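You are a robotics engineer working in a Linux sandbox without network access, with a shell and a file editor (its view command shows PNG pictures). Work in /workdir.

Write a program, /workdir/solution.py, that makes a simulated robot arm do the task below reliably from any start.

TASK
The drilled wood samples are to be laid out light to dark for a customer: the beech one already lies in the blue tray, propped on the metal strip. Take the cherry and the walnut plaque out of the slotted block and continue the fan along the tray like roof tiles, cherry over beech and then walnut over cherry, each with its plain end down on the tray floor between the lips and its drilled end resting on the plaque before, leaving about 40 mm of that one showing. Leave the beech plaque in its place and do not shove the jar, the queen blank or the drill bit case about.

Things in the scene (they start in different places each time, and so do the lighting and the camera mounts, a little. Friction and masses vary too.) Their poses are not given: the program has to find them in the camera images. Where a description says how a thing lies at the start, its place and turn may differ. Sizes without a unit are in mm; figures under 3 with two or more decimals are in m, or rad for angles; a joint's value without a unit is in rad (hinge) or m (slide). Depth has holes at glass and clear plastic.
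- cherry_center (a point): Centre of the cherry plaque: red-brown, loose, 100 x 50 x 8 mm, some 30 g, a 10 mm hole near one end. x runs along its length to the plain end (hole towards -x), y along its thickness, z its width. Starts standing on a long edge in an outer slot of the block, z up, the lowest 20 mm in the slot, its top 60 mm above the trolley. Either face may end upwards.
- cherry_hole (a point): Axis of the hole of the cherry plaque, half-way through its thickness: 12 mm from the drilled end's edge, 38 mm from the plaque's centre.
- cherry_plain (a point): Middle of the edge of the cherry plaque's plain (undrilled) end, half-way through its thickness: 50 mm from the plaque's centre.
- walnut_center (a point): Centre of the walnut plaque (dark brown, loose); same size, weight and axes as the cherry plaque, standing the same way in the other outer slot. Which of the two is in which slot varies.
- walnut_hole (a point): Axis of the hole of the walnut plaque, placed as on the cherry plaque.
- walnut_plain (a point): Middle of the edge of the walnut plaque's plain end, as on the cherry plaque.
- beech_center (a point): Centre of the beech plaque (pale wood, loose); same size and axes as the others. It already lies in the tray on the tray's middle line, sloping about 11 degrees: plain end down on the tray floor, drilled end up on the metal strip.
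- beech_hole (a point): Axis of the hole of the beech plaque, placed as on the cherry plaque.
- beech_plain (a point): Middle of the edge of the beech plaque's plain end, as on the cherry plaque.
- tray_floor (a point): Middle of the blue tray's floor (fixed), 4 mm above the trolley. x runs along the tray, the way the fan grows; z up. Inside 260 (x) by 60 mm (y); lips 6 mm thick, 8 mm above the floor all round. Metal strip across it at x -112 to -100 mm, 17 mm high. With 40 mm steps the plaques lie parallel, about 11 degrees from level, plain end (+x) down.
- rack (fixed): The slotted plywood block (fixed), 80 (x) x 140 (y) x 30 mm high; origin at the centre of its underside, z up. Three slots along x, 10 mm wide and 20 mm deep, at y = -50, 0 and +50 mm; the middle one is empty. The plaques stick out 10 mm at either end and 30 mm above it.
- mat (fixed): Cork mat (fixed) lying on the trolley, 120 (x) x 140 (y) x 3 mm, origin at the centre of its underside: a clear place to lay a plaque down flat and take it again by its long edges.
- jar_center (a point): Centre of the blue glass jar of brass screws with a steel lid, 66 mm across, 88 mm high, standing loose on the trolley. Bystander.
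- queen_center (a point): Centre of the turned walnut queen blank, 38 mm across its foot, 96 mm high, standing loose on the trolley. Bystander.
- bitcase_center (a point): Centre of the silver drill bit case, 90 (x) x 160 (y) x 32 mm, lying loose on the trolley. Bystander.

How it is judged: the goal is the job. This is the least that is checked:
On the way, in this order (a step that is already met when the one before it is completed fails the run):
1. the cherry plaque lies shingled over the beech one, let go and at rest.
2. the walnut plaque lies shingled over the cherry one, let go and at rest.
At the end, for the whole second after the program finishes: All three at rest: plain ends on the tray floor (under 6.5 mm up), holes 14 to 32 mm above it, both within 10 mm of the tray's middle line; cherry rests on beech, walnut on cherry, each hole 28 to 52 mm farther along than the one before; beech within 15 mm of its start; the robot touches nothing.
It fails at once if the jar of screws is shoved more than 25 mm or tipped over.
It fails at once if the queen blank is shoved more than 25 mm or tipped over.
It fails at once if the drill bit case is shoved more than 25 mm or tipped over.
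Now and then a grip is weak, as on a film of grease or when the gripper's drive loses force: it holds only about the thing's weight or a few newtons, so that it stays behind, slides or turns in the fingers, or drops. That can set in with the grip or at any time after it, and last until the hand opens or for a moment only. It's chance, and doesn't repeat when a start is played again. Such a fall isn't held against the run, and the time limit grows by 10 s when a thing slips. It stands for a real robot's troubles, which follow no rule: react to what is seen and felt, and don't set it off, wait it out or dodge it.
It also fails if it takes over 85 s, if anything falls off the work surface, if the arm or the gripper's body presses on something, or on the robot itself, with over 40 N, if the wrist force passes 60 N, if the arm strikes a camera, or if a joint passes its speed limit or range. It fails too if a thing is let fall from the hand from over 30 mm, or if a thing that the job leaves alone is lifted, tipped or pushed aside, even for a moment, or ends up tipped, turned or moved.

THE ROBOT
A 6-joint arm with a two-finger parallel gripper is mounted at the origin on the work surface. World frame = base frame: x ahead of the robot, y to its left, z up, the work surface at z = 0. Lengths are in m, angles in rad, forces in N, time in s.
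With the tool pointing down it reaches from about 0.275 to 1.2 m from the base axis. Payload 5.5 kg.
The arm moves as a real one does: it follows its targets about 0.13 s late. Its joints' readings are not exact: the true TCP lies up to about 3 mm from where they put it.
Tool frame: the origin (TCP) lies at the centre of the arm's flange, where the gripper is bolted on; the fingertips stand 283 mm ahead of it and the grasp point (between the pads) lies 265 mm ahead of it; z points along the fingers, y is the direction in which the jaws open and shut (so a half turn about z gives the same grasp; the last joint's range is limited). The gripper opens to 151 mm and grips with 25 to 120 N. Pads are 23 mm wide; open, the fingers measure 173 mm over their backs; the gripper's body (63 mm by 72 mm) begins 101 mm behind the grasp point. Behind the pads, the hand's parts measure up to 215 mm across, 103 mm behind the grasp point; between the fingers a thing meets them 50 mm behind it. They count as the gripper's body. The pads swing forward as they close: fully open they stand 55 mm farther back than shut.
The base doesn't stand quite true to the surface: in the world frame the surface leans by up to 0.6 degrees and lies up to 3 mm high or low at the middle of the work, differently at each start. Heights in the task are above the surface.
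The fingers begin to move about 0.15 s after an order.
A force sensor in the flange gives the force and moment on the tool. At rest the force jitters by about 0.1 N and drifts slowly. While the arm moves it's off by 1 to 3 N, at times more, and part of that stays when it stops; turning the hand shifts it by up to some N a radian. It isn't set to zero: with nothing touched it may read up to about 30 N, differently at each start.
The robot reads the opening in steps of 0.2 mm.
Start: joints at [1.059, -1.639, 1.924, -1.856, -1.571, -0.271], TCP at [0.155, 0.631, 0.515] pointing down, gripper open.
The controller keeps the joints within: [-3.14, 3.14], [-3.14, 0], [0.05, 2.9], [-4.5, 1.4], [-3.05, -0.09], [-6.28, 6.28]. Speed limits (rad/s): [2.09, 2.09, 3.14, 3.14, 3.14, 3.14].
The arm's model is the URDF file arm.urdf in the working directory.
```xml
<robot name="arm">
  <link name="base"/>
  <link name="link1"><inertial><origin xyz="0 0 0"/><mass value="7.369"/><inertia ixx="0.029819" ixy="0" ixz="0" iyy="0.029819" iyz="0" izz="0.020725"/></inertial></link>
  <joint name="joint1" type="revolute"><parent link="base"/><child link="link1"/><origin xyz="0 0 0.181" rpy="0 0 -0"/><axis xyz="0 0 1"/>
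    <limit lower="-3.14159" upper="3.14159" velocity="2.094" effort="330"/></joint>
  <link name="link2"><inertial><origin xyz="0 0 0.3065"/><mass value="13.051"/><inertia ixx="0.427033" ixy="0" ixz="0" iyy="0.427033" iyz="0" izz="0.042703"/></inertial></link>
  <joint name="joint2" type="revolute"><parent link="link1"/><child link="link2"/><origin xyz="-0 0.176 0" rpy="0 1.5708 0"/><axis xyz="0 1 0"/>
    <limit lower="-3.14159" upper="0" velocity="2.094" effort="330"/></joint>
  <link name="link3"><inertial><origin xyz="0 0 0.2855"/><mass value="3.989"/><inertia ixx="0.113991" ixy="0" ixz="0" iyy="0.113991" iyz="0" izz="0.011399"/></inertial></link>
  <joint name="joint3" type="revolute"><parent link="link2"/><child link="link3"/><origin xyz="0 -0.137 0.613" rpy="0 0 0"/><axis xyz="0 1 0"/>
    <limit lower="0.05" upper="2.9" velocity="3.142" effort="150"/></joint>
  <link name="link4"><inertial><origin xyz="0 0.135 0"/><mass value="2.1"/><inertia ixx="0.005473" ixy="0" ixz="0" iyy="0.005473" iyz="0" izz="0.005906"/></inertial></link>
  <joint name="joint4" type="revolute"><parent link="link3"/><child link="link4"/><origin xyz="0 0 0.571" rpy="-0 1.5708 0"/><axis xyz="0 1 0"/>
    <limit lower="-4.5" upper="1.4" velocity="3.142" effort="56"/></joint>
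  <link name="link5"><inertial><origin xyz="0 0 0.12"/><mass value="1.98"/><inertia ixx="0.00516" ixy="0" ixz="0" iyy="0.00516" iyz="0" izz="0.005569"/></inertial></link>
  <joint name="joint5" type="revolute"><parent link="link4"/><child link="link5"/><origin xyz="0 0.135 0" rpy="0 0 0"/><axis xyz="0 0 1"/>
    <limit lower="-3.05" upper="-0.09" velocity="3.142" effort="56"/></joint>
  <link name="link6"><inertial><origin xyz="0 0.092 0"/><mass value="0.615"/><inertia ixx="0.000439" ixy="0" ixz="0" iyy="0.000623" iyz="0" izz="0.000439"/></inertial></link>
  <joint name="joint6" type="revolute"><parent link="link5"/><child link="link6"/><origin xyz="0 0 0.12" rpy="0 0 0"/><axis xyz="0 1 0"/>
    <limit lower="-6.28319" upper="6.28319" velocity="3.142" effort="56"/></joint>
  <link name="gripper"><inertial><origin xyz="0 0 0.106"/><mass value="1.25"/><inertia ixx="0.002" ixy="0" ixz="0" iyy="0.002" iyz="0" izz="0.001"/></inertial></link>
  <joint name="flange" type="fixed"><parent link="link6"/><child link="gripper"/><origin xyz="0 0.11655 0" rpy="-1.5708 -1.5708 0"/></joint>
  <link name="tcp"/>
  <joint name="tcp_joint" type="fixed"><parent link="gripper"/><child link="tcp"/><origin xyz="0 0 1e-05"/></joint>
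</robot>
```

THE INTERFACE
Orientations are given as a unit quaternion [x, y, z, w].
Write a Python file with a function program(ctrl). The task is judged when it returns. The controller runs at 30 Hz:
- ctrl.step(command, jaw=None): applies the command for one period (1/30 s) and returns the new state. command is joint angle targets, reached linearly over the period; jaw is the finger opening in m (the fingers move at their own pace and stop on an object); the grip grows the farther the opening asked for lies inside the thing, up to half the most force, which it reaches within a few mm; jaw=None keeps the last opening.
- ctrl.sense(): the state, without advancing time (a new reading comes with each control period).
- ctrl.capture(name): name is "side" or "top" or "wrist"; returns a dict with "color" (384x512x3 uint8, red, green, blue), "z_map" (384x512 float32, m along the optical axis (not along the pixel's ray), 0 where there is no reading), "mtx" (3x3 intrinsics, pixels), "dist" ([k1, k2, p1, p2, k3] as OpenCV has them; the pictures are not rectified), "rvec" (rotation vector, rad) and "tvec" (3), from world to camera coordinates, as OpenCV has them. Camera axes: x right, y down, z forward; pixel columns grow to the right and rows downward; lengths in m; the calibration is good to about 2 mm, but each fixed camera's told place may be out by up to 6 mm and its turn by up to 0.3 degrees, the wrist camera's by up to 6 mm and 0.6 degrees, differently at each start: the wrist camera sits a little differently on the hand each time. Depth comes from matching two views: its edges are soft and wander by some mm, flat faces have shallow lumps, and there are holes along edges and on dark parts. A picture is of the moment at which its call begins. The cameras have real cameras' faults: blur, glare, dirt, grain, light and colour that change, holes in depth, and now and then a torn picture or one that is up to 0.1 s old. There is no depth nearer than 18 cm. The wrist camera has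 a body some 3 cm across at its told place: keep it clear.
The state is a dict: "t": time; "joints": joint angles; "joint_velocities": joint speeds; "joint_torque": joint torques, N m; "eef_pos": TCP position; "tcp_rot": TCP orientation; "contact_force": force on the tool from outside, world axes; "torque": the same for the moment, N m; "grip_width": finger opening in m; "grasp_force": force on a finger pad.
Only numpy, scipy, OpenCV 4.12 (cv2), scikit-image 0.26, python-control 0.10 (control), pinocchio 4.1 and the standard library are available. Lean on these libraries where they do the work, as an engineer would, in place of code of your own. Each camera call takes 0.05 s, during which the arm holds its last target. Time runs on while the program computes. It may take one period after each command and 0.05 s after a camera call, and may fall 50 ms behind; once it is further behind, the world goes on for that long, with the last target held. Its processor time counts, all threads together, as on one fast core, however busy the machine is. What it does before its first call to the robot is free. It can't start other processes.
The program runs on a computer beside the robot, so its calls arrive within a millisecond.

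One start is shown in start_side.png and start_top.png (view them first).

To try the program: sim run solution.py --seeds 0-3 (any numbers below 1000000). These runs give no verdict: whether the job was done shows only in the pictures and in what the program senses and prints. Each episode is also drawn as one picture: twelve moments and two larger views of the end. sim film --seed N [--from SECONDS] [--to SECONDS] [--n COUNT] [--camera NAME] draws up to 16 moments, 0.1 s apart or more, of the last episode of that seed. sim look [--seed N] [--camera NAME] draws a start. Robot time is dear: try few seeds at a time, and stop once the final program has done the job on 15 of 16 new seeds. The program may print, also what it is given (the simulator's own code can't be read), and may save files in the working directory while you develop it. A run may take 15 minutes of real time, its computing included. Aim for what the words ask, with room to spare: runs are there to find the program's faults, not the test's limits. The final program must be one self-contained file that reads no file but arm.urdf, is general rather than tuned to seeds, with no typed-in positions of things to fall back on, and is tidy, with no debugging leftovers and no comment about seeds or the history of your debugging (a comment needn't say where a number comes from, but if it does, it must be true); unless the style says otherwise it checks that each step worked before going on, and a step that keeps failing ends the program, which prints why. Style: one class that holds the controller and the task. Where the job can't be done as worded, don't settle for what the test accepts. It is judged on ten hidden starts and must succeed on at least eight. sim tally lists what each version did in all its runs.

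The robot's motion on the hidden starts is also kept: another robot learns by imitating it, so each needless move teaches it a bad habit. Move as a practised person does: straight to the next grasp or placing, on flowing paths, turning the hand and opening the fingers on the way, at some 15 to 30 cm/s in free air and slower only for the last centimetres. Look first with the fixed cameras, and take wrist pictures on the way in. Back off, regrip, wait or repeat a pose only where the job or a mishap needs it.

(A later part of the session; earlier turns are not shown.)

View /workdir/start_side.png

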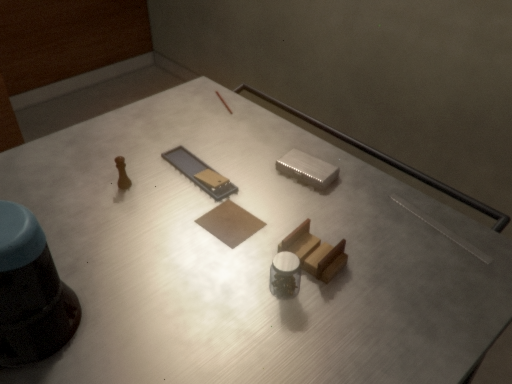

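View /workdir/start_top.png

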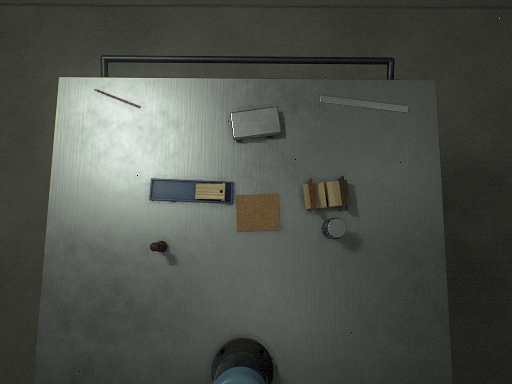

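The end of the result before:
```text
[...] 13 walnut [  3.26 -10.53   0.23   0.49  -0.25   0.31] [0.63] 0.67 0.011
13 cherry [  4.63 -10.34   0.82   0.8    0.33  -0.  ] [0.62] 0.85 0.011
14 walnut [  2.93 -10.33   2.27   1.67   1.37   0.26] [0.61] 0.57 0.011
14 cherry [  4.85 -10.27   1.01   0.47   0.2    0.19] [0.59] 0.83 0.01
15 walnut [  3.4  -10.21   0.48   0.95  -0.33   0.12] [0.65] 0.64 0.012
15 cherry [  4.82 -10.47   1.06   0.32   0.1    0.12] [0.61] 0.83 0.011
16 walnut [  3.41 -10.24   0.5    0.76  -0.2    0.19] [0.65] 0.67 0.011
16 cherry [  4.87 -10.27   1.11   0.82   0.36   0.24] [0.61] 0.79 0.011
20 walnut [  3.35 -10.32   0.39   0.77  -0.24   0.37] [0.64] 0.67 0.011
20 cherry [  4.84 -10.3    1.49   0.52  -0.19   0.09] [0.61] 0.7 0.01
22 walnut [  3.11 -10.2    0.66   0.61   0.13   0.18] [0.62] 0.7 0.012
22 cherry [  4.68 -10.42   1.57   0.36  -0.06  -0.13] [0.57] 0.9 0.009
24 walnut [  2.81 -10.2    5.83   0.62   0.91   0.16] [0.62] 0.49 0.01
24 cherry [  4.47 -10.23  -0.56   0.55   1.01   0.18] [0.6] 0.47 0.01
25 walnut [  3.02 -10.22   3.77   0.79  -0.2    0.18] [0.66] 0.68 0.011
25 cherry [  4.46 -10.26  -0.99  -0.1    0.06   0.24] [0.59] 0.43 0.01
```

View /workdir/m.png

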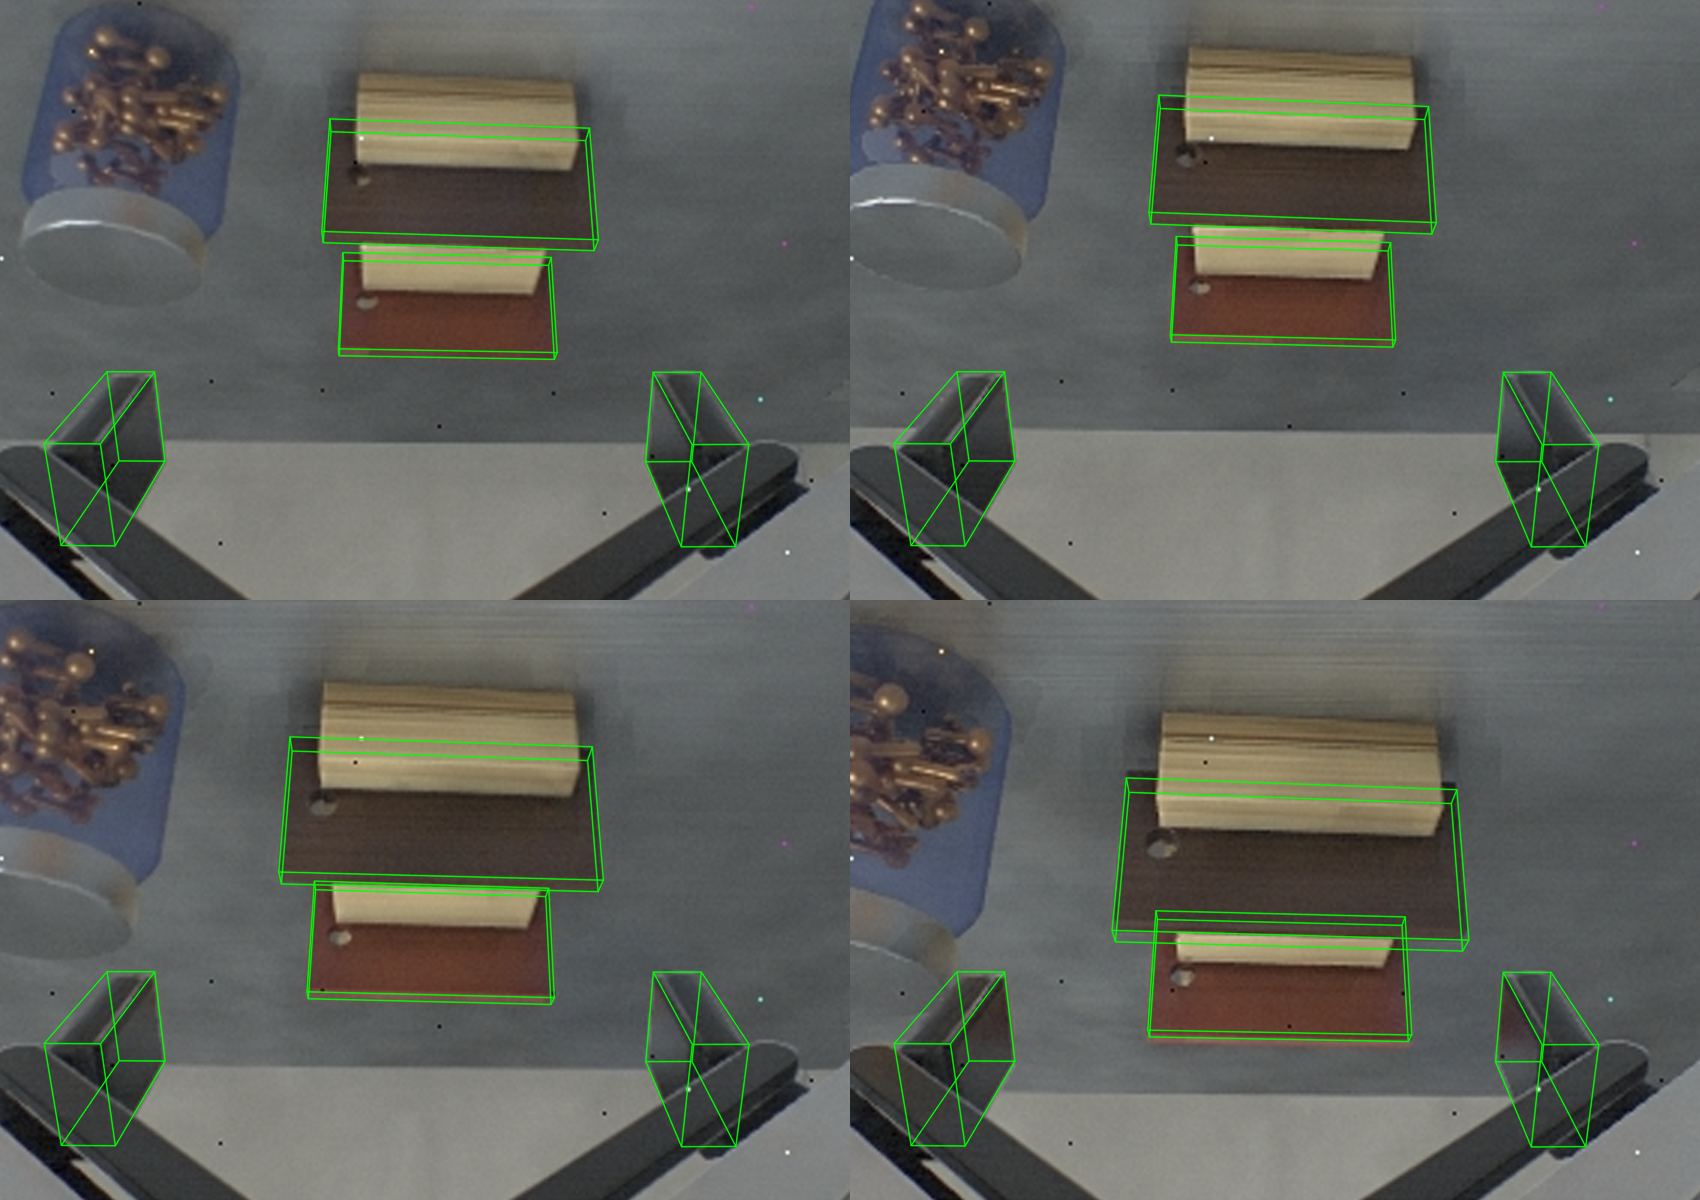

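```bash
cd /workdir; export OMP_NUM_THREADS=1 OPENBLAS_NUM_THREADS=1; python - <<'E'
s=open('solution.py').read()
s=s.replace("grid(np.linspace(-0.046, 0.046, 9), [0], np.linspace(-0.021, 0.021, 5))","grid(np.linspace(-0.048, 0.048, 9), [0], np.linspace(-0.024, 0.024, 6))")
s=s.replace("reaches=(0.004, 0.002)","reaches=(0.006, 0.003, 0.002)")
s=s.replace("""        colors = np.sqrt(self.sample(view.color, pixels, cv2.INTER_LINEAR).mean(1) + 4)
""","""        colors = (self.sample(view.color, pixels, cv2.INTER_LINEAR).mean(1) + 1) ** GAM
        colors /= np.median(colors.max(1)) / 8
""").replace("PERIOD = 1 / 30","GAM=1\nPERIOD = 1 / 30")
open('solution.py','w').write(s)
E
cat > dev/t3.py <<'E'
from off import *
log,tr=pickle.load(open('data/ex1.pkl','rb'))
f=Fake(log[0][2],{l[1]:[l[3]] for l in log[:3]});r=Shingler(f);r.survey()
def use(l):f.state=l[2];f.shots['wrist']=[l[3]]
W=[l for l in log if l[1]=='wrist' and l[2]['grip_width']>.03]
print([round(l[2]['grip_width']*1000) for l in W])
for g in(.5,1,1.5,2.2):
    S.GAM=g;o=[]
    for l in W:
        use(l);r.camera_shift[:]=0;r.calibrate_wrist_camera();o.append(r.camera_shift[2]*1000)
    print(g,np.round(o,1))
    r.camera_shift[:]=[.0042,.0034,.003]
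    for n in('walnut','cherry'):
      o=[]
      for i in (12,13,14,15,16,19,20,21,22,23,24,25,26):
        use(log[i]);v=r.look();p=r.measure_plaque(v,r.poses_around(r.plaques[n],.015));o.append(difference(p,r.plaques[n])*np.r_[[1000]*3,[57.3]*3])
      print('  ',n,np.mean(o,0),np.std(o,0))
E
python dev/t3.py
```

```text
[151, 139, 114, 114, 114, 114, 114, 114, 114, 114, 114, 114, 114, 114, 114, 114, 114, 114, 114, 114, 114, 114, 114, 151, 125, 112, 100, 65, 50, 112]
0.5 [1.7 2.3 1.2 1.6 2.8 3.4 2.9 3.  3.3 5.  4.4 3.2 3.8 3.8 2.7 3.2 2.8 3.  4.2 3.  2.5 2.9 2.8 1.5 2.3 1.1 4.5 5.2 5.7 1.4]
   walnut [  3.06 -11.73  -0.78   0.22  -0.2    0.19] [0.16 0.1  0.11 0.32 0.09 0.12]
   cherry [  4.5  -11.72  -0.57   0.23  -0.02   0.1 ] [0.17 0.1  0.9  0.48 0.56 0.15]
1 [1.6 2.  1.1 1.3 2.5 3.2 2.5 2.5 2.9 4.4 3.8 3.7 3.  3.1 2.7 3.2 3.2 3.3 4.1 2.8 2.8 2.9 2.6 1.4 2.2 0.7 4.1 5.2 5.7 1.4]
   walnut [  3.06 -11.72  -0.73   0.26  -0.23   0.21] [0.16 0.1  0.11 0.34 0.09 0.1 ]
   cherry [  4.49 -11.71  -0.53   0.3    0.02   0.09] [0.19 0.11 0.95 0.53 0.57 0.2 ]
1.5 [1.5 1.7 0.9 1.1 0.9 2.8 2.6 1.  2.5 4.6 3.8 3.1 2.9 3.3 2.7 2.7 2.8 3.  4.1 2.7 2.  2.9 1.9 1.3 2.1 0.7 4.  5.2 5.7 1.4]
   walnut [  3.05 -11.71  -0.7    0.3   -0.22   0.19] [0.16 0.1  0.11 0.39 0.09 0.12]
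   cherry [  4.49 -11.71  -0.66   0.27  -0.01   0.09] [0.19 0.1  1.02 0.49 0.57 0.2 ]
2.2 [1.3 1.2 1.  1.  1.2 2.8 2.2 1.2 1.9 4.2 3.8 3.1 2.9 3.  2.7 2.6 2.8 2.9 4.  2.8 2.2 2.6 1.7 1.3 1.9 1.  3.9 5.2 5.6 1.4]
   walnut [  3.04 -11.72  -0.64   0.24  -0.24   0.17] [0.16 0.09 0.11 0.37 0.08 0.12]
   cherry [  4.49 -11.7   -0.76   0.26   0.01   0.13] [0.2  0.1  1.1  0.45 0.47 0.16]
```

```bash
cd /workdir; export OMP_NUM_THREADS=1 OPENBLAS_NUM_THREADS=1; cat > dev/t4.py <<'E'
from off import *
log,tr=pickle.load(open('data/ex1.pkl','rb'))
f=Fake(log[0][2],{l[1]:[l[3]] for l in log[:3]});r=Shingler(f)
def use(l):f.state=l[2];f.shots['wrist']=[l[3]]
r.camera_shift[:]=[.0042,.0034,.003];T=[]
for i in (4,15,25,34,36,40):
    use(log[i]);v=r.look();im=big(v,8);row=[]
    print(i,v.opening)
    for side in(-1,1):
        F=v.hand @ make_pose([0, side * (v.opening / 2 + FINGER[1]),tip_ahead(v.opening) - FINGER[2]])
        p,n,g,w=r.outline_gaps(v,F,FINGER,.002)
        for a in zip(to_local(F,p)*1000,n@F[:3,:3],g*1000,w):
            if i in(4,15,34,40):print('  ',side,a[0].round(0),a[1],round(a[2],2),round(a[3],1))
        draw(r,v,im,F,FINGER,8)
        u=(r.project(v,F[None,:3,3])[0][0]*8).astype(int);row.append(im[u[1]-280:u[1]+200,u[0]-150:u[0]+150])
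    T.append(np.hstack(row))
cv2.imwrite('m.png',np.vstack([np.hstack(T[:3]),np.hstack(T[3:])]))
E
python dev/t4.py
```

View /workdir/m.png

```text
4 0.11401599999999999
   -1 [-5.  6. 18.] [-0.    0.95  0.32] 0.43 1.0
   -1 [ 5.  5. 18.] [-0.    0.95  0.32] 0.39 1.0
   -1 [12. -0. 18.] [0.92 0.   0.39] -0.15 1.0
   -1 [-12.   6.  -4.] [-0.53  0.85 -0.  ] 1.18 0.7
   -1 [-12.   6.   4.] [-0.53  0.85 -0.  ] 0.43 1.0
   -1 [-12.   5.  13.] [-0.53  0.85 -0.  ] 0.38 1.0
   -1 [12. -6. -4.] [ 0.68 -0.73  0.  ] -1.5 1.0
   -1 [12. -6.  4.] [ 0.68 -0.73  0.  ] -1.52 1.0
   -1 [11. -5. 13.] [ 0.68 -0.73  0.  ] -1.52 1.0
   1 [ 5. -5. 18.] [-0.   -0.97  0.24] 0.29 1.0
   1 [12.  0. 18.] [0.92 0.   0.39] 0.14 1.0
   1 [11.  5. -4.] [ 0.58  0.81 -0.  ] -1.14 1.0
   1 [11.  6.  4.] [0.58 0.81 0.  ] -1.2 1.0
   1 [12.  5. 13.] [0.58 0.81 0.  ] -1.26 1.0
15 0.11401599999999999
   -1 [-5.  6. 18.] [-0.    0.95  0.32] 0.41 1.0
   -1 [ 5.  5. 18.] [0.   0.95 0.32] -0.12 1.0
   -1 [11. -0. 18.] [0.92 0.   0.39] -0.96 1.0
   -1 [-12.   6.  -4.] [-0.53  0.85  0.  ] 0.27 1.0
   -1 [-11.   6.   4.] [-0.53  0.85  0.  ] 0.37 1.0
   -1 [-11.   5.  13.] [-0.53  0.85  0.  ] 0.23 1.0
   1 [ 5. -5. 18.] [ 0.   -0.97  0.24] -0.29 1.0
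   1 [11.  0. 18.] [0.92 0.   0.39] -0.18 1.0
   1 [12.  6. -4.] [0.58 0.81 0.  ] -1.73 1.0
   1 [11.  5.  4.] [ 0.58  0.81 -0.  ] -1.72 1.0
   1 [12.  6. 13.] [0.58 0.81 0.  ] -2.22 1.0
25 0.11401599999999999
34 0.112
   -1 [-5.  5. 18.] [0.   0.95 0.32] 0.52 1.0
   -1 [ 5.  5. 18.] [0.   0.95 0.32] 0.47 1.0
   -1 [11.  0. 18.] [ 0.92 -0.    0.39] -0.22 1.0
   -1 [-12.   5.  -4.] [-0.53  0.85  0.  ] 0.64 1.0
   -1 [-12.   6.   4.] [-0.53  0.85 -0.  ] 0.52 1.0
   -1 [-12.   6.  13.] [-0.53  0.85  0.  ] 0.46 1.0
   -1 [ 11.  -6. -13.] [ 0.68 -0.73 -0.  ] -1.54 1.0
   -1 [12. -6. -4.] [ 0.68 -0.73 -0.  ] -1.55 1.0
   -1 [12. -6.  4.] [ 0.68 -0.73 -0.  ] -1.52 1.0
   -1 [12. -6. 13.] [ 0.68 -0.73 -0.  ] -1.51 1.0
   1 [ 5. -6. 18.] [-0.   -0.97  0.23] 0.26 1.0
   1 [12.  0. 18.] [ 0.92 -0.    0.39] 0.16 1.0
   1 [ 12.   6. -13.] [ 0.57  0.82 -0.  ] -0.91 1.0
   1 [12.  5. -4.] [0.57 0.82 0.  ] -1.07 1.0
   1 [12.  5.  4.] [ 0.57  0.82 -0.  ] -1.15 1.0
   1 [12.  5. 13.] [ 0.57  0.82 -0.  ] -1.19 1.0
36 0.09990399999999999
40 0.049951999999999996
   -1 [-5.  5. 18.] [0.   0.99 0.16] 0.04 1.0
   -1 [ 5.  6. 18.] [-0.    0.99  0.16] -0.01 1.0
   -1 [-11.  -0. -18.] [-0.86 -0.   -0.51] 1.69 1.0
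   -1 [11.  0. 18.] [0.93 0.   0.36] -0.26 1.0
   -1 [-12.   6. -13.] [-0.31  0.95  0.  ] 0.28 1.0
   -1 [-11.   5.  -4.] [-0.31  0.95 -0.  ] 0.07 1.0
   -1 [-11.   5.   4.] [-0.31  0.95 -0.  ] 0.09 1.0
   -1 [-12.   5.  13.] [-0.31  0.95  0.  ] 0.06 1.0
   -1 [ 12.  -5. -13.] [ 0.48 -0.88 -0.  ] -1.3 1.0
   -1 [12. -6. -4.] [ 0.48 -0.88  0.  ] -1.3 1.0
   -1 [11. -6.  4.] [ 0.48 -0.88  0.  ] -1.15 1.0
   -1 [12. -6. 13.] [ 0.48 -0.88  0.  ] -1.21 1.0
   1 [ 5. -6. 18.] [ 0.   -1.    0.07] -0.19 1.0
   1 [11. -0. 18.] [0.93 0.   0.36] -0.04 1.0
   1 [-12.  -5.  13.] [-0.15 -0.99 -0.  ] -1.98 1.0
   1 [ 11.   6. -13.] [0.31 0.95 0.  ] -0.79 1.0
   1 [12.  5. -4.] [0.31 0.95 0.  ] -0.85 1.0
   1 [12.  6.  4.] [ 0.31  0.95 -0.  ] -0.86 1.0
   1 [12.  5. 13.] [ 0.31  0.95 -0.  ] -0.99 1.0
```

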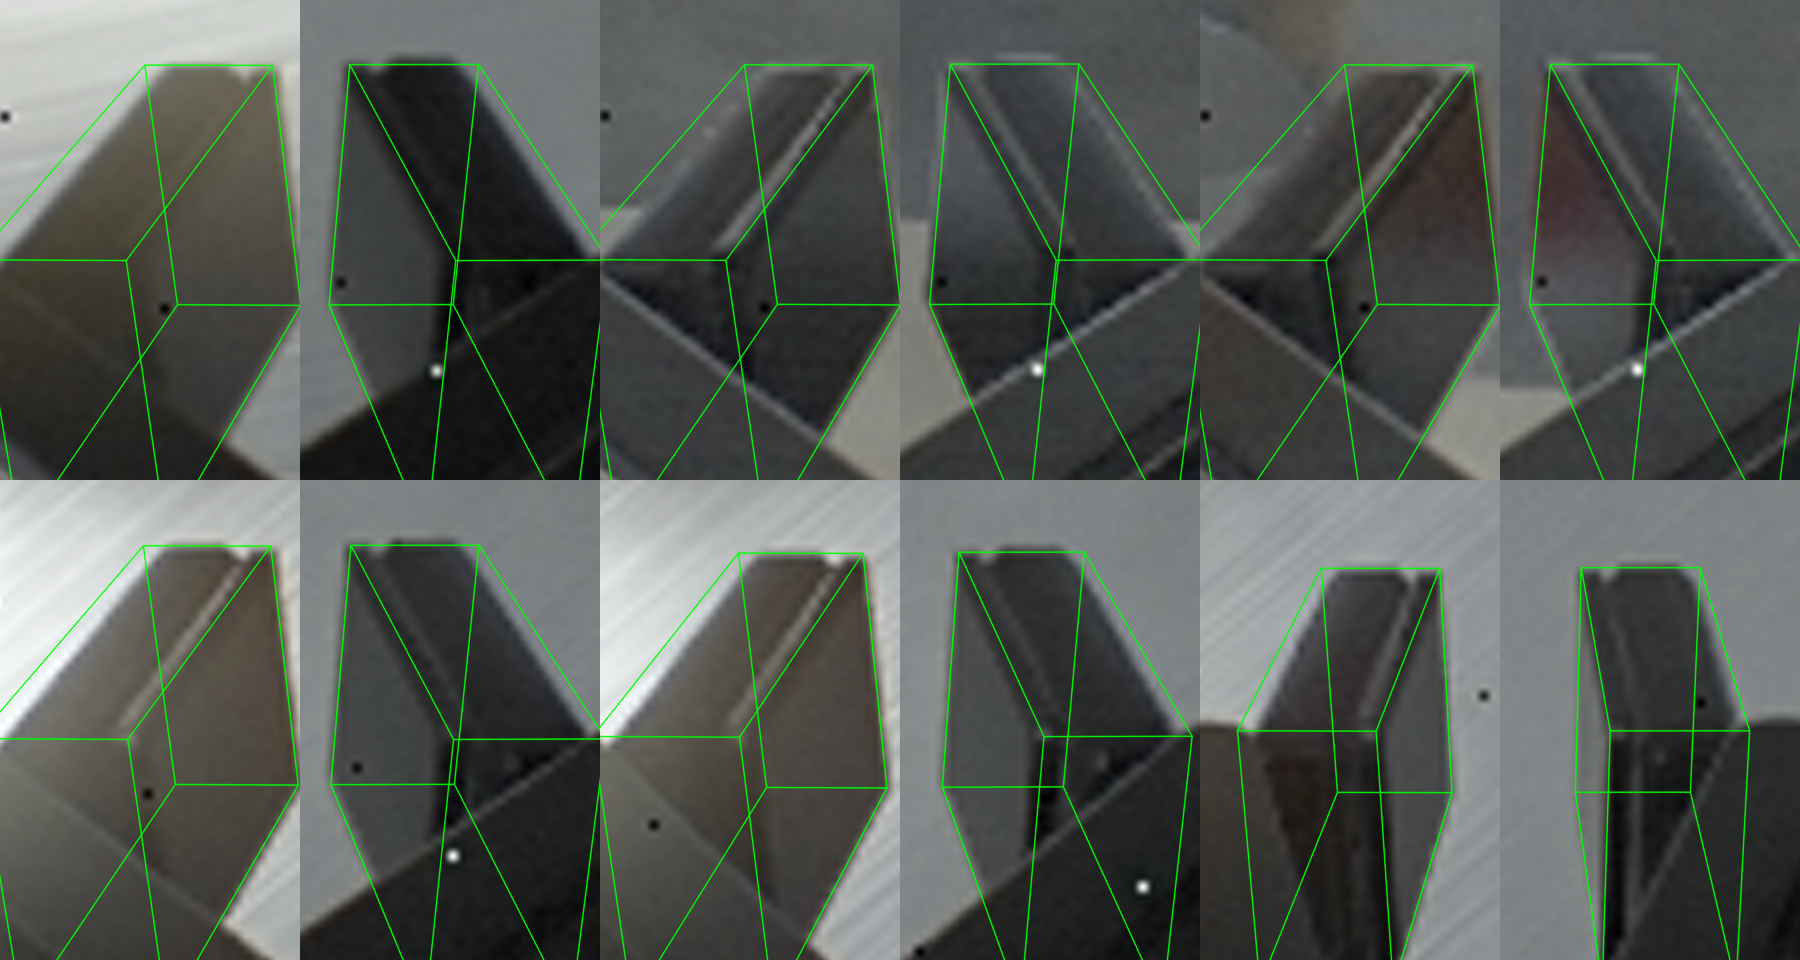

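```bash
cd /workdir; export OMP_NUM_THREADS=1 OPENBLAS_NUM_THREADS=1; python - <<'E'
s=open('solution.py').read()
def rep(a,b):
    global s
    assert s.count(a)==1,(s.count(a),a)
    s=s.replace(a,b)
rep("GAM=1\n","")
rep("""        colors = (self.sample(view.color, pixels, cv2.INTER_LINEAR).mean(1) + 1) ** GAM
        colors /= np.median(colors.max(1)) / 8
""","""        colors = np.sqrt(self.sample(view.color, pixels, cv2.INTER_LINEAR).mean(1) + 4)
""")
rep("count = max(1, round(half[along] / 0.005))","count = max(2, round(half[along] / 0.005))")
a=s.index("    def fit_box(");b=s.index("    def plaque_scores(")
s=s[:a]+'''    def fit_plaque(self, view, pose):
        """Refine a pose so that the outline fits the colours and the faces fit the depth."""
        for reach in (0.006, 0.003, 0.002):
            points, normals, gaps, weights = map(np.concatenate, zip(
                self.outline_gaps(view, pose, PLAQUE, reach), self.face_gaps(view, pose, PLAQUE, reach)))
            effect = np.c_[normals, np.cross(points - pose[:3, 3], normals) / PLAQUE[0]]
            change = robust_solution(effect, gaps, weights, reach / 4)
            pose = nudged(pose, np.r_[change[:3], change[3:] / PLAQUE[0]])
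        return pose

    def calibrate_wrist_camera(self):
        """Find the error of the camera's place from where it sees the two fingers."""
        view = self.look()
        for reach in (0.008, 0.005, 0.003, 0.002):
            gaps = []
            for side in (-1, 1):
                finger = view.hand @ make_pose([0, side * (view.opening / 2 + FINGER[1]),
                                                tip_ahead(view.opening) - FINGER[2]])
                outline = self.outline_gaps(view, finger, FINGER, reach)
                # Of the outline only the tip's near edge counts: the others are rounded or hidden.
                on_tip = np.all(to_local(finger, outline[0])[:, ::2] > FINGER[::2] - 0.0005, 1)
                gaps += [[part[on_tip] for part in outline], self.face_gaps(view, finger, FINGER, reach)]
            _, normals, gaps, weights = map(np.concatenate, zip(*gaps))
            error = robust_solution(normals, gaps, weights, reach / 4)
            view.pose[:3, 3] -= error
            self.camera_shift -= error @ view.hand[:3, :3]

'''+s[b:]
rep("pose = self.fit_box(view, best, PLAQUE)","pose = self.fit_plaque(view, best)")
rep('''def hand_angles(pose):''','''def robust_solution(effect, wanted, weights, scale):
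    """The small x for which effect @ x is near wanted, with little heed to misses over scale."""
    count = effect.shape[1]
    effect = np.vstack([effect * weights[:, None], 0.1 * np.eye(count)])
    wanted = np.r_[wanted * weights, np.zeros(count)] / scale
    return scale * optimize.least_squares(lambda x: effect @ x - wanted, np.zeros(count) + 1.0,
                                          lambda x: effect.copy(), loss="soft_l1", max_nfev=12).x


def tilt(pose):
    """Angle between the fingers and straight down."""
    return np.arccos(np.clip(-pose[2, 2], -1, 1))


def hand_rotation(angles):
    return Rotation.from_euler("ZXY", angles).as_matrix() @ POINTING_DOWN


def hand_angles(pose):''')
rep('''FACE_OVER = make''','''def possible_grips():
    """Hand poses in the frame of a plaque whose +y face is to end up, each with a cost.

    The pads' lowest corner reaches to about the plaque's underside, so that the fingers stay clear
    of whatever the plaque is laid on.
    """
    grips = []
    for jaw_axis, across, width, leans, offsets, extra in (
            (X, UP, 2 * PLAQUE[0], (0, 20, 35, 45, 52), (0, 0.012, -0.012), 0.0),
            (UP, X, 2 * PLAQUE[2], (0, 20, 35), (0, -0.015, -0.028), 0.5)):
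        leans = np.radians(np.union1d(leans, np.negative(leans)))
        for lean, flip, offset, (beyond, shallow) in itertools.product(
                leans, (1, -1), offsets, ((0.001, 0.0), (-0.0018, 0.6), (-0.0035, 1.5))):
            ahead = -(np.cos(lean) * Y + np.sin(lean) * across)
            corner = FINGER[0] * np.sin(lean)
            tip = across * (offset - corner) + Y * (abs(corner) - PLAQUE[1] - beyond)
            rotation = np.c_[np.cross(flip * jaw_axis, ahead), flip * jaw_axis, ahead]
            grips.append(SimpleNamespace(pose=make_pose(tip - ahead * tip_ahead(width), rotation),
                                         width=width, cost=extra + shallow + 20 * abs(offset)))
    return grips


GRIPS = possible_grips()
FACE_OVER = make''')
rep('''        self.slips = 0
''','''        self.untouched = {"cherry", "walnut"}
        self.last_seen = {}                 # where a plaque lay before it was gripped
        self.unchecked = None               # a plaque let go and not yet looked at
''')
rep("self.hole_votes = {}                # evidence that the hole is at the pose's -x end","self.hole_votes = {}                # evidence that the hole is at the pose's -x end")
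rep("        self.top_depth = top.depth\n","")
s+='''
    def measure_held(self, view):
        """Update the pose of the plaque in the hand, even if it has slid or turned there."""
        expected = view.hand @ self.held.pose
        seen = self.measure_plaque(view, expected[None])
        if seen is None or not within(seen, expected, 0.003, 3):
            shifts = grid(np.arange(-0.028, 0.029, 0.004), [0], np.arange(-0.012, 0.029, 0.004))
            poses = []
            for angle in np.radians(np.arange(-90, 90, 9)):
                turned = np.tile(nudged(self.held.pose, np.r_[0, 0, 0, Y * angle]), (len(shifts), 1, 1))
                turned[:, :3, 3] += shifts
                poses.append(view.hand @ turned)
            seen = self.measure_plaque(view, np.vstack(poses))
        if seen is not None:
            self.held.pose = np.linalg.inv(view.hand) @ seen
        return seen is not None

    def measure_tray(self, view, under):
        """Correct the map from the tray and the plaque that the next one is to rest on."""
        seen = self.measure_plaque(view, self.poses_around(self.plaques[under], 0.015))
        if seen is None:
            return False
        tray = self.fixed["tray"]
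        shift = to_local(tray, seen[:3, 3]) - to_local(tray, self.plaques[under][:3, 3])
        points = self.cloud(view, tray, TRAY + [0.03, 0.03, 0.02], 2)
        points = points[box_distance(points, seen, PLAQUE) > 0.004]
        fitted = self.fit_relief(points, tray @ make_pose(shift), bare_tray_relief, TRAY, 0.0015)
        self.shift_map(fitted[:3, 3] - tray[:3, 3])
        self.fixed["tray"], self.plaques[under] = fitted, seen
        return True

    def in_tray(self, name, x):
        """A point on a plaque's long axis, measured from the middle of the tray's floor."""
        return to_local(self.fixed["tray"], to_world(self.plaques[name], X * x)) - UP * TRAY_FLOOR

    def shingled(self, name):
        if self.plaques[name] is None or self.plaques[UNDER[name]] is None:
            return False
        plain, hole = self.in_tray(name, PLAQUE[0]), self.in_tray(name, HOLE_X)
        step = hole[0] - self.in_tray(UNDER[name], HOLE_X)[0]
        return (plain[2] < 0.007 and 0.015 < hole[2] < 0.030 and abs(step - STEP) < 0.010
                and max(abs(plain[1]), abs(hole[1])) < 0.009 and abs(self.plaques[name][2, 1]) > 0.9)

    # ---------------------------------------------------------------- planning

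    def distances(self, points, skip=None):
        """Distances of points from the surface and the job's things, and from the bystanders."""
        def standing(name, half):
            return box_distance(points, raised(self.fixed[name], half[2]), half)

        tray = self.fixed["tray"]
        hollow = box_distance(points, raised(tray, TRAY_FLOOR + 1), np.r_[TRAY[:2] - LIP, 1])
        strip = tray @ make_pose([np.mean(STRIP_X), 0, TRAY_FLOOR])
        things = [points[:, 2] - self.map_shift[2], standing("rack", RACK),
                  np.maximum(standing("tray", TRAY), -hollow),
                  box_distance(points, strip, np.array([np.ptp(STRIP_X) / 2, TRAY[1] - LIP, STRIP_HEIGHT]))]
        things += [standing("mat", MAT)] if "mat" in self.fixed else []
        things += [box_distance(points, pose, PLAQUE) for name, pose in self.plaques.items()
                   if pose is not None and name != skip]
        bystanders = [standing("case", CASE)]
        for foot, radius, height in self.posts:
            aside = np.linalg.norm(points[:, :2] - foot[:2], axis=1) - radius
            above = points[:, 2] - foot[2] - height
            bystanders.append(np.hypot(np.maximum(aside, 0), np.maximum(above, 0)))
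        return np.min(things, 0), np.min(bystanders, 0)

    def room(self, poses, outline, skip=None):
        """Least distance of an outline at several poses from the things, and from the bystanders."""
        points = np.vstack([to_world(pose, outline) for pose in poses])
        points = points[points[:, 2] < max(0.135, points[:, 2].min() + 0.001)]
        things, bystanders = self.distances(points, skip)
        return things.min(), bystanders.min()

    def reachable(self, pose):
        """Whether the arm reaches the pose with its wrist joints well above everything."""
        start = self.hand_pose(self.joints)
        joints = self.joints
        for between in self.turning_path(start, pose, np.linspace(0, 1, 5)[1:]):
            joints = self.solve_joints(between, joints)
            if joints is None:
                return False
        return min(self.data.oMi[k].translation[2] for k in (4, 5, 6)) > 0.17

    @staticmethod
    def turning_path(start, goal, progress):
        """Poses on the line between two poses; heading and lean change separately."""
        first = hand_angles(start)
        rotations = hand_rotation(first + np.outer(progress, wrapped(hand_angles(goal) - first)))
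        poses = np.tile(np.eye(4), (len(progress), 1, 1))
        poses[:, :3, :3] = rotations
        poses[:, :3, 3] = start[:3, 3] + np.outer(progress, goal[:3, 3] - start[:3, 3])
        return poses

    def margin_at(self, pose, width, way_in, lift=0.0, skip=None):
        """Distance from the bystanders of a hand working at a pose; None if it does not fit."""
        if tilt(pose) > MAX_TILT:
            return None
        pose = raised(pose, lift)
        shut = self.room([pose], hand_outline(width), skip)
        if shut[0] < 0.001:
            return None
        on_the_way = [make_pose(way * d) @ pose for way in (way_in, UP) for d in (0.012, 0.03, 0.055)]
        things, bystanders = np.minimum(shut, self.room([pose, *on_the_way], hand_outline(width + SLACK), skip))
        fits = things > 0.001 and bystanders > BYSTANDER_MARGIN and self.reachable(pose)
        return bystanders if fits else None

    def tile_pose(self, name):
        """Where a plaque is to lie in the tray."""
        plain_x = self.in_tray(UNDER[name], PLAQUE[0])[0] - PLAQUE[1] * np.sin(LAYING_SLOPE)
        return raised(self.fixed["tray"], TRAY_FLOOR) @ lying_plaque(plain_x + STEP, LAYING_SLOPE)

    @staticmethod
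    def laying_pose(target, grip, width):
        """The hand pose that holds a plaque, and the fingertips too, just above a target."""
        corners = grid([-FINGER[0], FINGER[0]], [0], [tip_ahead(width)])
        beyond = -PLAQUE[1] - to_world(grip, corners)[:, 1].min()
        return raised(target @ grip, RELEASE_GAP + max(beyond, 0))

    def choose_grip(self, name, target):
        """The best grip that also fits at the target, if one is given; None if there is none."""
        heading = hand_angles(self.hand_pose(self.joints))[0]
        options = []
        for plaque in (self.plaques[name], self.plaques[name] @ FACE_OVER):
            for grip in GRIPS:
                pick = plaque @ grip.pose
                if tilt(pick) > MAX_TILT:
                    continue
                pick_heading = np.arctan2(-pick[0, 1], pick[1, 1])
                cost = grip.cost + tilt(pick) ** 2 + 0.15 * abs(wrapped(pick_heading - heading))
                place = None
                if target is not None:
                    place = self.laying_pose(target, grip.pose, grip.width)
                    camera_low = place[2, 0] < -0.2
                    cost += tilt(place) ** 2 + 1.5 * camera_low + 0.15 * abs(
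                        wrapped(np.arctan2(-place[0, 1], place[1, 1]) - pick_heading))
                options.append((cost, plaque, grip, pick, place))
        best, lowest = None, np.inf
        for cost, plaque, grip, pick, place in sorted(options, key=lambda option: option[0]):
            if cost >= lowest:
                break
            margin = self.margin_at(pick, grip.width, way_out(pick), skip=name)
            if margin is not None and place is not None:
                at_place = self.margin_at(place, grip.width, way_out(place), 0.003, name)
                margin = None if at_place is None else min(margin, at_place)
            if margin is not None:
                cost += 80 * max(0, 0.014 - margin)
                if cost < lowest:
                    best, lowest = (plaque, grip), cost
        return best

    def tray_goal(self):
        """The hand pose that lays the held plaque in the tray, with the likelier face up."""
        target = self.tile_pose(self.held.name)
        return min((self.laying_pose(target, np.linalg.inv(pose), self.held.width)
                    for pose in (self.held.pose, self.held.pose @ FACE_OVER)), key=tilt)

    def parking_goal(self):
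        """A hand pose that sets the held plaque down on or near the mat, as flat as it can."""
        between = (self.fixed["rack"] + self.fixed["tray"]) / 2
        middle = self.fixed.get("mat", between)[:3, 3] + UP * (2 * MAT[2] + RELEASE_GAP)
        plaque = to_world(self.held.pose, PLAQUE_OUTLINE)
        outline = np.vstack([plaque, hand_outline(self.held.width)])
        lean = max(np.radians(np.arange(-54, 55)),
                   key=lambda a: abs(hand_rotation([0, 0, a])[2] @ self.held.pose[:3, 1]))
        heading = hand_angles(self.hand_pose(self.joints))[0]
        options = grid(*[[0, -0.03, 0.03, -0.09, 0.09]] * 2, np.radians(np.arange(-135, 136, 45)))
        for x, y, swing in sorted(options, key=lambda o: np.hypot(*o[:2]) + 0.015 * abs(o[2])):
            rotation = hand_rotation([heading + swing, 0, lean])
            offset = np.r_[(rotation @ self.held.pose[:3, 3])[:2], (outline @ rotation[2]).min()]
            goal = make_pose(middle + [x, y, 0] - offset, rotation)
            if (min(self.room([raised(goal, 0.02)], plaque * 1.3)) > 0.012
                    and self.margin_at(goal, self.held.width, way_out(goal), 0.003) is not None):
                return goal
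        raise RuntimeError("there is no clear place to set the plaque down")

    def plan_route(self, goal, leave, arrive):
        """A rounded, timed path to goal that clears everything.

        leave and arrive each hold two offsets, a near and a far one, from the start and the goal;
        they shape the two ends. The hand turns between them.
        """
        start = self.hand_pose(self.joints)
        outline = hand_outline(max(self.jaw, self.state["grip_width"]))
        if self.held:
            outline = np.vstack([outline, to_world(self.held.pose, PLAQUE_OUTLINE)])
        knots = np.r_[0, 0, np.linspace(0, 1, 7), 1, 1]
        for extra in (0, 0.015, 0.03, 0.05, 0.08, 0.12):
            out, back = start[:3, 3] + leave[1] + UP * extra, goal[:3, 3] + arrive[1] + UP * extra
            along = (back - out) * min(0.4, 0.16 / (np.linalg.norm(back - out) + 1e-6))
            corners = [start[:3, 3], start[:3, 3] + leave[0], out, out + along, back - along, back,
                       goal[:3, 3] + arrive[0], goal[:3, 3]]
            path = interpolate.BSpline(knots, np.array(corners), 2)(np.linspace(0, 1, 241))
            done = np.r_[0, np.cumsum(np.linalg.norm(np.diff(path, axis=0), axis=1) + 1e-6)]
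            progress = np.clip((done - done[40]) / (done[180] - done[40]), 0, 1)
            poses = self.turning_path(start, goal, (1 - np.cos(np.pi * progress)) / 2)
            poses[:, :3, 3] = path
            checked = np.searchsorted(done, np.linspace(done[50], done[190], 20))
            things, bystanders = self.room(poses[checked], outline)
            if things > 0.012 and bystanders > 0.020:
                break

        left = done[-1] - done
        steps = np.diff(done)
        bend = np.linalg.norm(np.gradient(np.diff(path, axis=0) / steps[:, None], axis=0), axis=1) / steps
        speed = np.min([np.full(len(steps), SPEED), 0.018 + 1.5 * left[1:], 0.05 + 3.5 * done[1:],
                        np.sqrt(1.2 / (bend + 1e-6))], 0)
        flange = np.linalg.norm(np.diff(path - PIVOT * poses[:, :3, 2], axis=0), axis=1)
        turned = np.linalg.norm(np.diff(poses[:, :3, :3], axis=0), axis=(1, 2)) / np.sqrt(2)
        times = np.r_[0, np.cumsum(np.max([steps / speed, flange / (1.15 * SPEED), turned / TURN_RATE], 0))]
        ticks = np.interp(np.arange(-0.17, times[-1] + 0.2, PERIOD), times, done)
        ticks = ndimage.convolve1d(ticks, np.hanning(13) / np.hanning(13).sum(), mode="nearest")
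        progress = np.clip((ticks - done[40]) / (done[180] - done[40]), 0, 1)
        poses = self.turning_path(start, goal, (1 - np.cos(np.pi * progress)) / 2)
        poses[:, :3, 3] = interpolate.make_interp_spline(done, path, 1)(ticks)
        return SimpleNamespace(poses=poses, done=ticks, left=done[-1] - ticks, goal=goal)

    # ---------------------------------------------------------------- moving

    def follow(self, route, on_leaving=None, aim=None):
        """Move along a route. Returns at its end, or on a touch within its last millimetres.

        on_leaving() is called once the hand is clear of its start. aim(view) gives the goal as a
        wrist picture shows it, or None; it is asked on the way in until two answers agree.
        """
        correction, wanted = np.zeros(6), np.zeros(6)
        answers, next_look = [], FIRST_LOOK
        forces = collections.deque([np.array(self.state["contact_force"])], maxlen=12)
        for pose, done, left in zip(route.poses, route.done, route.left):
            if on_leaving and done > 0.04:
                on_leaving()
                on_leaving = None
            elif aim and not on_leaving and left < next_look:
                next_look = left - LOOK_SPACING
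                goal, confirmed = self.take_aim(aim, answers, must_succeed=left < LAST_LOOK)
                if goal is not None:
                    if not within(goal, route.goal, 0.028, 12):
                        raise RuntimeError("the goal is not where it was expected")
                    wanted = difference(goal, route.goal)
                if confirmed:
                    aim = None
            correction += 0.22 * (wanted - correction)
            joints = self.solve_joints(nudged(pose, correction), self.joints)
            if joints is None:
                raise RuntimeError("the way leads out of the arm's reach")
            self.command(joints)
            if self.held and not self.gripping():
                raise RuntimeError(f"the {self.held.name} plaque has slipped out of the hand")
            forces.append(np.array(self.state["contact_force"]))
            push = forces[-1] - np.median(forces, 0)
            if np.linalg.norm(push) > BUMP_FORCE or (left < 0.012 and push[2] > TOUCH_FORCE):
                self.joints = np.array(self.state["joints"], float)
                self.command(self.joints)
                if within(self.hand_pose(self.joints), nudged(route.goal, wanted), 0.004, 3):
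                    return
                raise RuntimeError("the hand has met something on its way")
        self.settle()

    def take_aim(self, aim, answers, must_succeed):
        """One more answer from aim, and whether it agrees with an earlier one.

        A stale or torn picture gives an answer that agrees with no other.
        """
        for _ in range(5):
            goal = aim(self.look())
            confirmed = goal is not None and any(within(goal, old, 0.002, 2.5) for old in answers)
            if goal is not None:
                answers.append(goal)
            if confirmed or not must_succeed:
                return goal, confirmed
            self.brake()
        raise RuntimeError("the wrist camera does not show the goal clearly")

    def departure(self):
        """Offsets that take the empty hand up and out from where it is."""
        hand = self.hand_pose(self.joints)
        distance = np.clip(0.125 - hand[2, 3], 0, 0.085)
        return way_out(hand) * distance * 0.3, way_out(hand) * distance

    def move_to(self, goal):
        self.follow(self.plan_route(goal, self.departure(), np.zeros((2, 3))), self.check_laid)

    # ---------------------------------------------------------------- the job

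    def pick(self, name):
        choice = self.choose_grip(name, self.tile_pose(name)) or self.choose_grip(name, None)
        if choice is None:
            self.plaques[name] = None
            raise RuntimeError(f"the hand has no room to grip the {name} plaque")
        self.plaques[name], grip = choice

        def on_leaving():
            self.check_laid()
            self.jaw = grip.width + SLACK

        def aim(view):
            seen = self.measure_plaque(view, self.poses_around(self.plaques[name], 0.015))
            if seen is None:
                return None
            if name in self.untouched:
                self.shift_map(seen[:3, 3] - self.plaques[name][:3, 3])
            self.plaques[name] = seen
            if self.note_hole(name, view):
                raise RuntimeError(f"the hole of the {name} plaque is at its other end")
            return seen @ grip.pose

        goal = self.plaques[name] @ grip.pose
        way_in = way_out(goal)
        self.follow(self.plan_route(goal, self.departure(), (0.03 * way_in, 0.11 * way_in)), on_leaving, aim)

        self.untouched.discard(name)
        self.last_seen[name], self.plaques[name] = self.plaques[name], None
        self.held = SimpleNamespace(name=name, width=grip.width, pose=np.linalg.inv(grip.pose))
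        self.jaw = grip.width - SQUEEZE
        self.wait(0.3)

    def note_hole(self, name, view):
        """Weigh what a picture shows of the hole. True if that turns the plaque's pose end for end."""
        self.hole_votes[name] += self.hole_evidence(view, self.plaques[name])
        turned = self.hole_votes[name] < 0
        if turned:
            self.plaques[name] = self.plaques[name] @ END_OVER
            self.hole_votes[name] *= -1
        return turned

    def place(self, due):
        """Carry the held plaque to the tray or, if it cannot be laid as it is held, to the mat."""
        name, width = self.held.name, self.held.width
        goal = self.tray_goal() if name == due else None
        to_tray = goal is not None and self.margin_at(goal, width, way_out(goal), 0.003) is not None
        if not to_tray:
            print(f"setting the {name} plaque down to take it again")
            goal = self.parking_goal()
        planned = self.held.pose

        def check_hold():
            self.measure_held(self.look())
            if not within(self.held.pose, planned, 0.006, 6):
                raise RuntimeError(f"the {name} plaque has moved in the fingers")

        def aim(view):
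            if not (self.measure_held(view) and self.measure_tray(view, UNDER[name])):
                return None
            if not within(self.held.pose, planned, 0.006, 6):
                raise RuntimeError(f"the {name} plaque has moved in the fingers")
            return self.tray_goal()

        # Coming in from the side away from the camera keeps the tray in its sight.
        aside = -unit(goal[:3, 0] * [1, 1, 0])
        lift = np.clip(0.115 - self.hand_pose(self.joints)[2, 3], 0, 0.075)
        route = self.plan_route(goal, (0.3 * lift * UP, lift * UP), (0.035 * UP, 0.09 * UP + 0.035 * aside))
        if not self.wait(0.5, lambda: self.gripping() and self.state["grasp_force"] > 1):
            raise RuntimeError(f"the fingers have not closed on the {name} plaque")
        self.follow(route, check_hold, aim if to_tray else None)

        self.plaques[name] = raised(self.hand_pose(self.joints) @ self.held.pose, -2 * RELEASE_GAP)
        self.held, self.unchecked = None, name
        self.jaw = width + SLACK
        if not self.wait(1.0, lambda: self.state["grip_width"] > width + SLACK / 2):
            raise RuntimeError("the fingers do not open")

    def check_laid(self):
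        """Look at the plaque that was last let go; stop and look again if it seems amiss."""
        name, self.unchecked = self.unchecked, None
        if name is None:
            return
        expected = self.plaques[name]
        for _ in range(3):
            self.plaques[name] = self.measure_plaque(self.look(), self.poses_around(expected, 0.009))
            if self.shingled(name):
                print(f"the {name} plaque lies on the {UNDER[name]} one")
                return
            self.brake()
        raise RuntimeError(f"the {name} plaque does not lie shingled yet")

    def withdraw(self):
        hand = self.hand_pose(self.joints)
        self.move_to(make_pose(way_out(hand) * 0.08) @ hand)

    def search(self, name):
        raise SystemExit

    def recover(self):
        self.brake()
        if self.held and not self.gripping():
            self.jaw, self.held = self.held.width + SLACK, None
            self.wait(0.4)

    def run(self):
        self.jaw = 2 * PLAQUE[0] + SLACK
        self.command(self.joints)
        self.survey()
        self.wait(1.0, lambda: abs(self.state["grip_width"] - self.jaw) < 0.0005)
        self.calibrate_wrist_camera()
        troubles = 0
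        while True:
            due = next((name for name in UNDER if not self.shingled(name)), None)
            try:
                if self.held:
                    self.place(due)
                elif due is None:
                    return self.withdraw()
                elif self.plaques[due] is None:
                    self.search(due)
                else:
                    self.pick(due)
            except RuntimeError as trouble:
                print(f"{self.state['t']:.1f} s: {trouble}")
                self.recover()
                troubles += 1
                if troubles > ATTEMPTS:
                    raise


def program(ctrl):
    try:
        Shingler(ctrl).run()
    except RuntimeError as trouble:
        print(f"giving up: {trouble}")
'''
rep("import itertools","import collections\nimport itertools")
rep("STEP = 0.040\n",'UNDER = {"cherry": "beech", "walnut": "cherry"}\nSTEP = 0.040\n')
rep("BUMP_FORCE = 14.0\n","FIRST_LOOK, LOOK_SPACING, LAST_LOOK = 0.095, 0.028, 0.045    # way left to the goal\nBUMP_FORCE = 14.0\n")
rep('''def hand_rotation(''','''def way_out(pose):
    """The direction half-way between straight up and backwards along the fingers."""
    return unit(UP - pose[:3, 2])


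def hand_rotation(''')
a=s.index("def tray_relief");b=s.index("def case_relief")
s=s[:a]+'''def bare_tray_relief(x, y):
    """Height of the tray with its strip, in its own frame."""
    floor = (abs(x) < TRAY[0] - LIP) & (abs(y) < TRAY[1] - LIP)
    return np.select([floor & (x > STRIP_X[0]) & (x < STRIP_X[1]), floor,
                      (abs(x) < TRAY[0]) & (abs(y) < TRAY[1])],
                     [TRAY_FLOOR + STRIP_HEIGHT, TRAY_FLOOR, 2 * TRAY[2]])


def tray_relief(x, y):
    """Height of the tray with the beech plaque in it."""
    beech = (x > STRIP_X[0]) & (x < STRIP_X[0] + 2 * PLAQUE[0]) & (abs(y) < PLAQUE[2])
    face = TRAY_FLOOR + STRIP_HEIGHT + 2 * PLAQUE[1] - (x - STRIP_X[1]) * np.tan(BEECH_SLOPE)
    return np.where(beech, face, bare_tray_relief(x, y))


'''+s[b:]
open('solution.py','w').write(s)
E
cat > dev/t3.py <<'E'
from off import *
log,tr=pickle.load(open('data/ex1.pkl','rb'))
f=Fake(log[0][2],{l[1]:[l[3]] for l in log[:3]});r=Shingler(f);r.survey()
def use(l):f.state=l[2];f.shots['wrist']=[l[3]]
W=[l for l in log if l[1]=='wrist' and l[2]['grip_width']>.03]
print([round(l[2]['grip_width']*1000) for l in W]);o=[]
for l in W:
    use(l);r.camera_shift[:]=0;r.calibrate_wrist_camera();o.append(r.camera_shift*1000)
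print(np.round(o,1).T)
for s in range(12):
    d=pickle.load(open(f'data/s{s}.pkl','rb'));r=Shingler(Fake(d['state'],d));r.survey();r.jaw=.11
    for n in UNDER:
        t=time.process_time();c=r.choose_grip(n,r.tile_pose(n));t=time.process_time()-t
        if c is None:print(s,n,None);continue
        p,g=c;pick=p@g.pose;pl=r.laying_pose(r.tile_pose(n),g.pose,g.width)
        t2=time.process_time();w=way_out(pick);ro=r.plan_route(pick,r.departure(),(.03*w,.11*w));t2=time.process_time()-t2
        print(s,n,round(t,3),round(t2,3),'cost',g.cost,np.degrees(hand_angles(pick)),np.degrees(hand_angles(pl)),round(r.margin_at(pick,g.width,w,skip=n),3),round(r.margin_at(pl,g.width,way_out(pl),.003,n),3),len(ro.poses)/30)
        r.plaques[n]=r.tile_pose(n);r.joints=r.solve_joints(pl,r.solve_joints(pick,r.joints))
E
python dev/t3.py
```

```text
[151, 139, 114, 114, 114, 114, 114, 114, 114, 114, 114, 114, 114, 114, 114, 114, 114, 114, 114, 114, 114, 114, 114, 151, 125, 112, 100, 65, 50, 112]
[[4.6 4.3 4.2 4.1 4.1 4.1 4.2 4.1 4.1 4.  4.1 4.1 4.1 4.1 4.1 4.1 4.1 4.1 4.2 4.2 4.2 4.2 4.3 4.6 4.2 4.2 4.1 4.2 4.3 3.9]
 [3.2 3.3 3.6 3.6 3.5 3.4 3.4 3.4 3.5 3.4 3.5 3.4 3.5 3.5 3.4 3.4 3.5 3.5 3.5 3.4 3.4 3.5 3.4 3.3 3.3 3.5 3.5 3.7 3.4 3.6]
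 [2.8 2.7 1.2 3.3 2.4 4.1 3.3 1.  2.3 5.6 2.  2.7 4.1 4.  1.5 2.6 3.6 1.1 4.5 2.9 2.7 4.2 1.4 2.1 3.  1.  3.5 5.1 5.6 1.8]]
0 cherry 0.018 0.003 cost 0.0 [-84.02   0.   -45.  ] [-14.  -12.3  45. ] 0.097 0.073 5.733333333333333
0 walnut 0.017 0.003 cost 0.0 [-84.02   0.   -45.  ] [-14.  -12.3  45. ] 0.033 0.1 4.233333333333333
1 cherry 0.016 0.002 cost 0.0 [-93.17   0.   -45.  ] [ 13.09 -12.3   45.  ] 0.018 0.126 5.766666666666667
1 walnut 0.016 0.003 cost 0.0 [ 86.83   0.   -45.  ] [-166.91   12.3    45.  ] 0.022 0.028 5.3
2 cherry 0.016 0.003 cost 0.0 [-101.89    0.    -45.  ] [-10.88 -12.3   45.  ] 0.061 0.097 5.5
2 walnut 0.017 0.003 cost 0.0 [ 78.11   0.   -45.  ] [169.12  12.3   45.  ] 0.13 0.058 5.2
3 cherry 0.018 0.003 cost 0.0 [-99.47   0.   -45.  ] [  1.92 -12.3   45.  ] 0.048 0.101 5.333333333333333
3 walnut 0.03 0.003 cost 0.0 [-99.47   0.   -45.  ] [  1.92 -12.3   45.  ] 0.026 0.138 4.7
4 cherry 0.019 0.003 cost 0.0 [-100.28    0.    -45.  ] [-12.13 -12.3   45.  ] 0.015 0.134 5.766666666666667
4 walnut 0.017 0.003 cost 0.0 [-100.28    0.    -45.  ] [-12.13 -12.3   45.  ] 0.055 0.137 4.466666666666667
5 cherry 0.016 0.003 cost 0.0 [-103.39    0.    -45.  ] [ -7.02 -12.3   45.  ] 0.028 0.116 5.7
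5 walnut 0.017 0.003 cost 0.0 [ 76.61   0.   -45.  ] [172.98  12.3   45.  ] 0.036 0.083 5.166666666666667
6 cherry 0.024 0.003 cost 0.0 [-94.68   0.   -38.  ] [ -2.88 -12.3   52.  ] 0.015 0.071 5.766666666666667
6 walnut 0.041 0.003 cost 0.0 [ 85.32   0.   -55.  ] [177.12  12.3   35.  ] 0.016 0.061 5.1
7 cherry 0.018 0.003 cost 0.0 [-79.6   0.  -45. ] [ -7.27 -12.3   45.  ] 0.037 0.124 5.5
7 walnut 0.016 0.003 cost 0.0 [-79.6   0.  -45. ] [ -7.27 -12.3   45.  ] 0.053 0.157 4.233333333333333
8 cherry 0.017 0.003 cost 0.0 [-94.92   0.   -45.  ] [  7.78 -12.3   45.  ] 0.064 0.137 5.666666666666667
8 walnut 0.039 0.002 cost 0.0 [-94.92   0.   -45.  ] [  7.78 -12.3   45.  ] 0.021 0.134 4.566666666666666
9 cherry 0.019 0.003 cost 0.0 [-77.55   0.   -45.  ] [  8.72 -12.3   45.  ] 0.041 0.12 5.633333333333334
9 walnut 0.019 0.003 cost 0.0 [-77.55   0.   -45.  ] [  8.72 -12.3   45.  ] 0.051 0.153 4.433333333333334
10 cherry 0.018 0.003 cost 0.0 [-79.68   0.   -45.  ] [-10.32 -12.3   45.  ] 0.08 0.136 5.866666666666666
10 walnut 0.017 0.003 cost 0.0 [-79.68   0.   -45.  ] [-10.32 -12.3   45.  ] 0.045 0.168 4.566666666666666
11 cherry 0.02 0.003 cost 0.0 [-100.29    0.    -45.  ] [-12.51 -12.3   45.  ] 0.075 0.086 5.433333333333334
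11 walnut 0.017 0.003 cost 0.0 [-100.29    0.    -45.  ] [-12.51 -12.3   45.  ] 0.038 0.1 4.233333333333333
```

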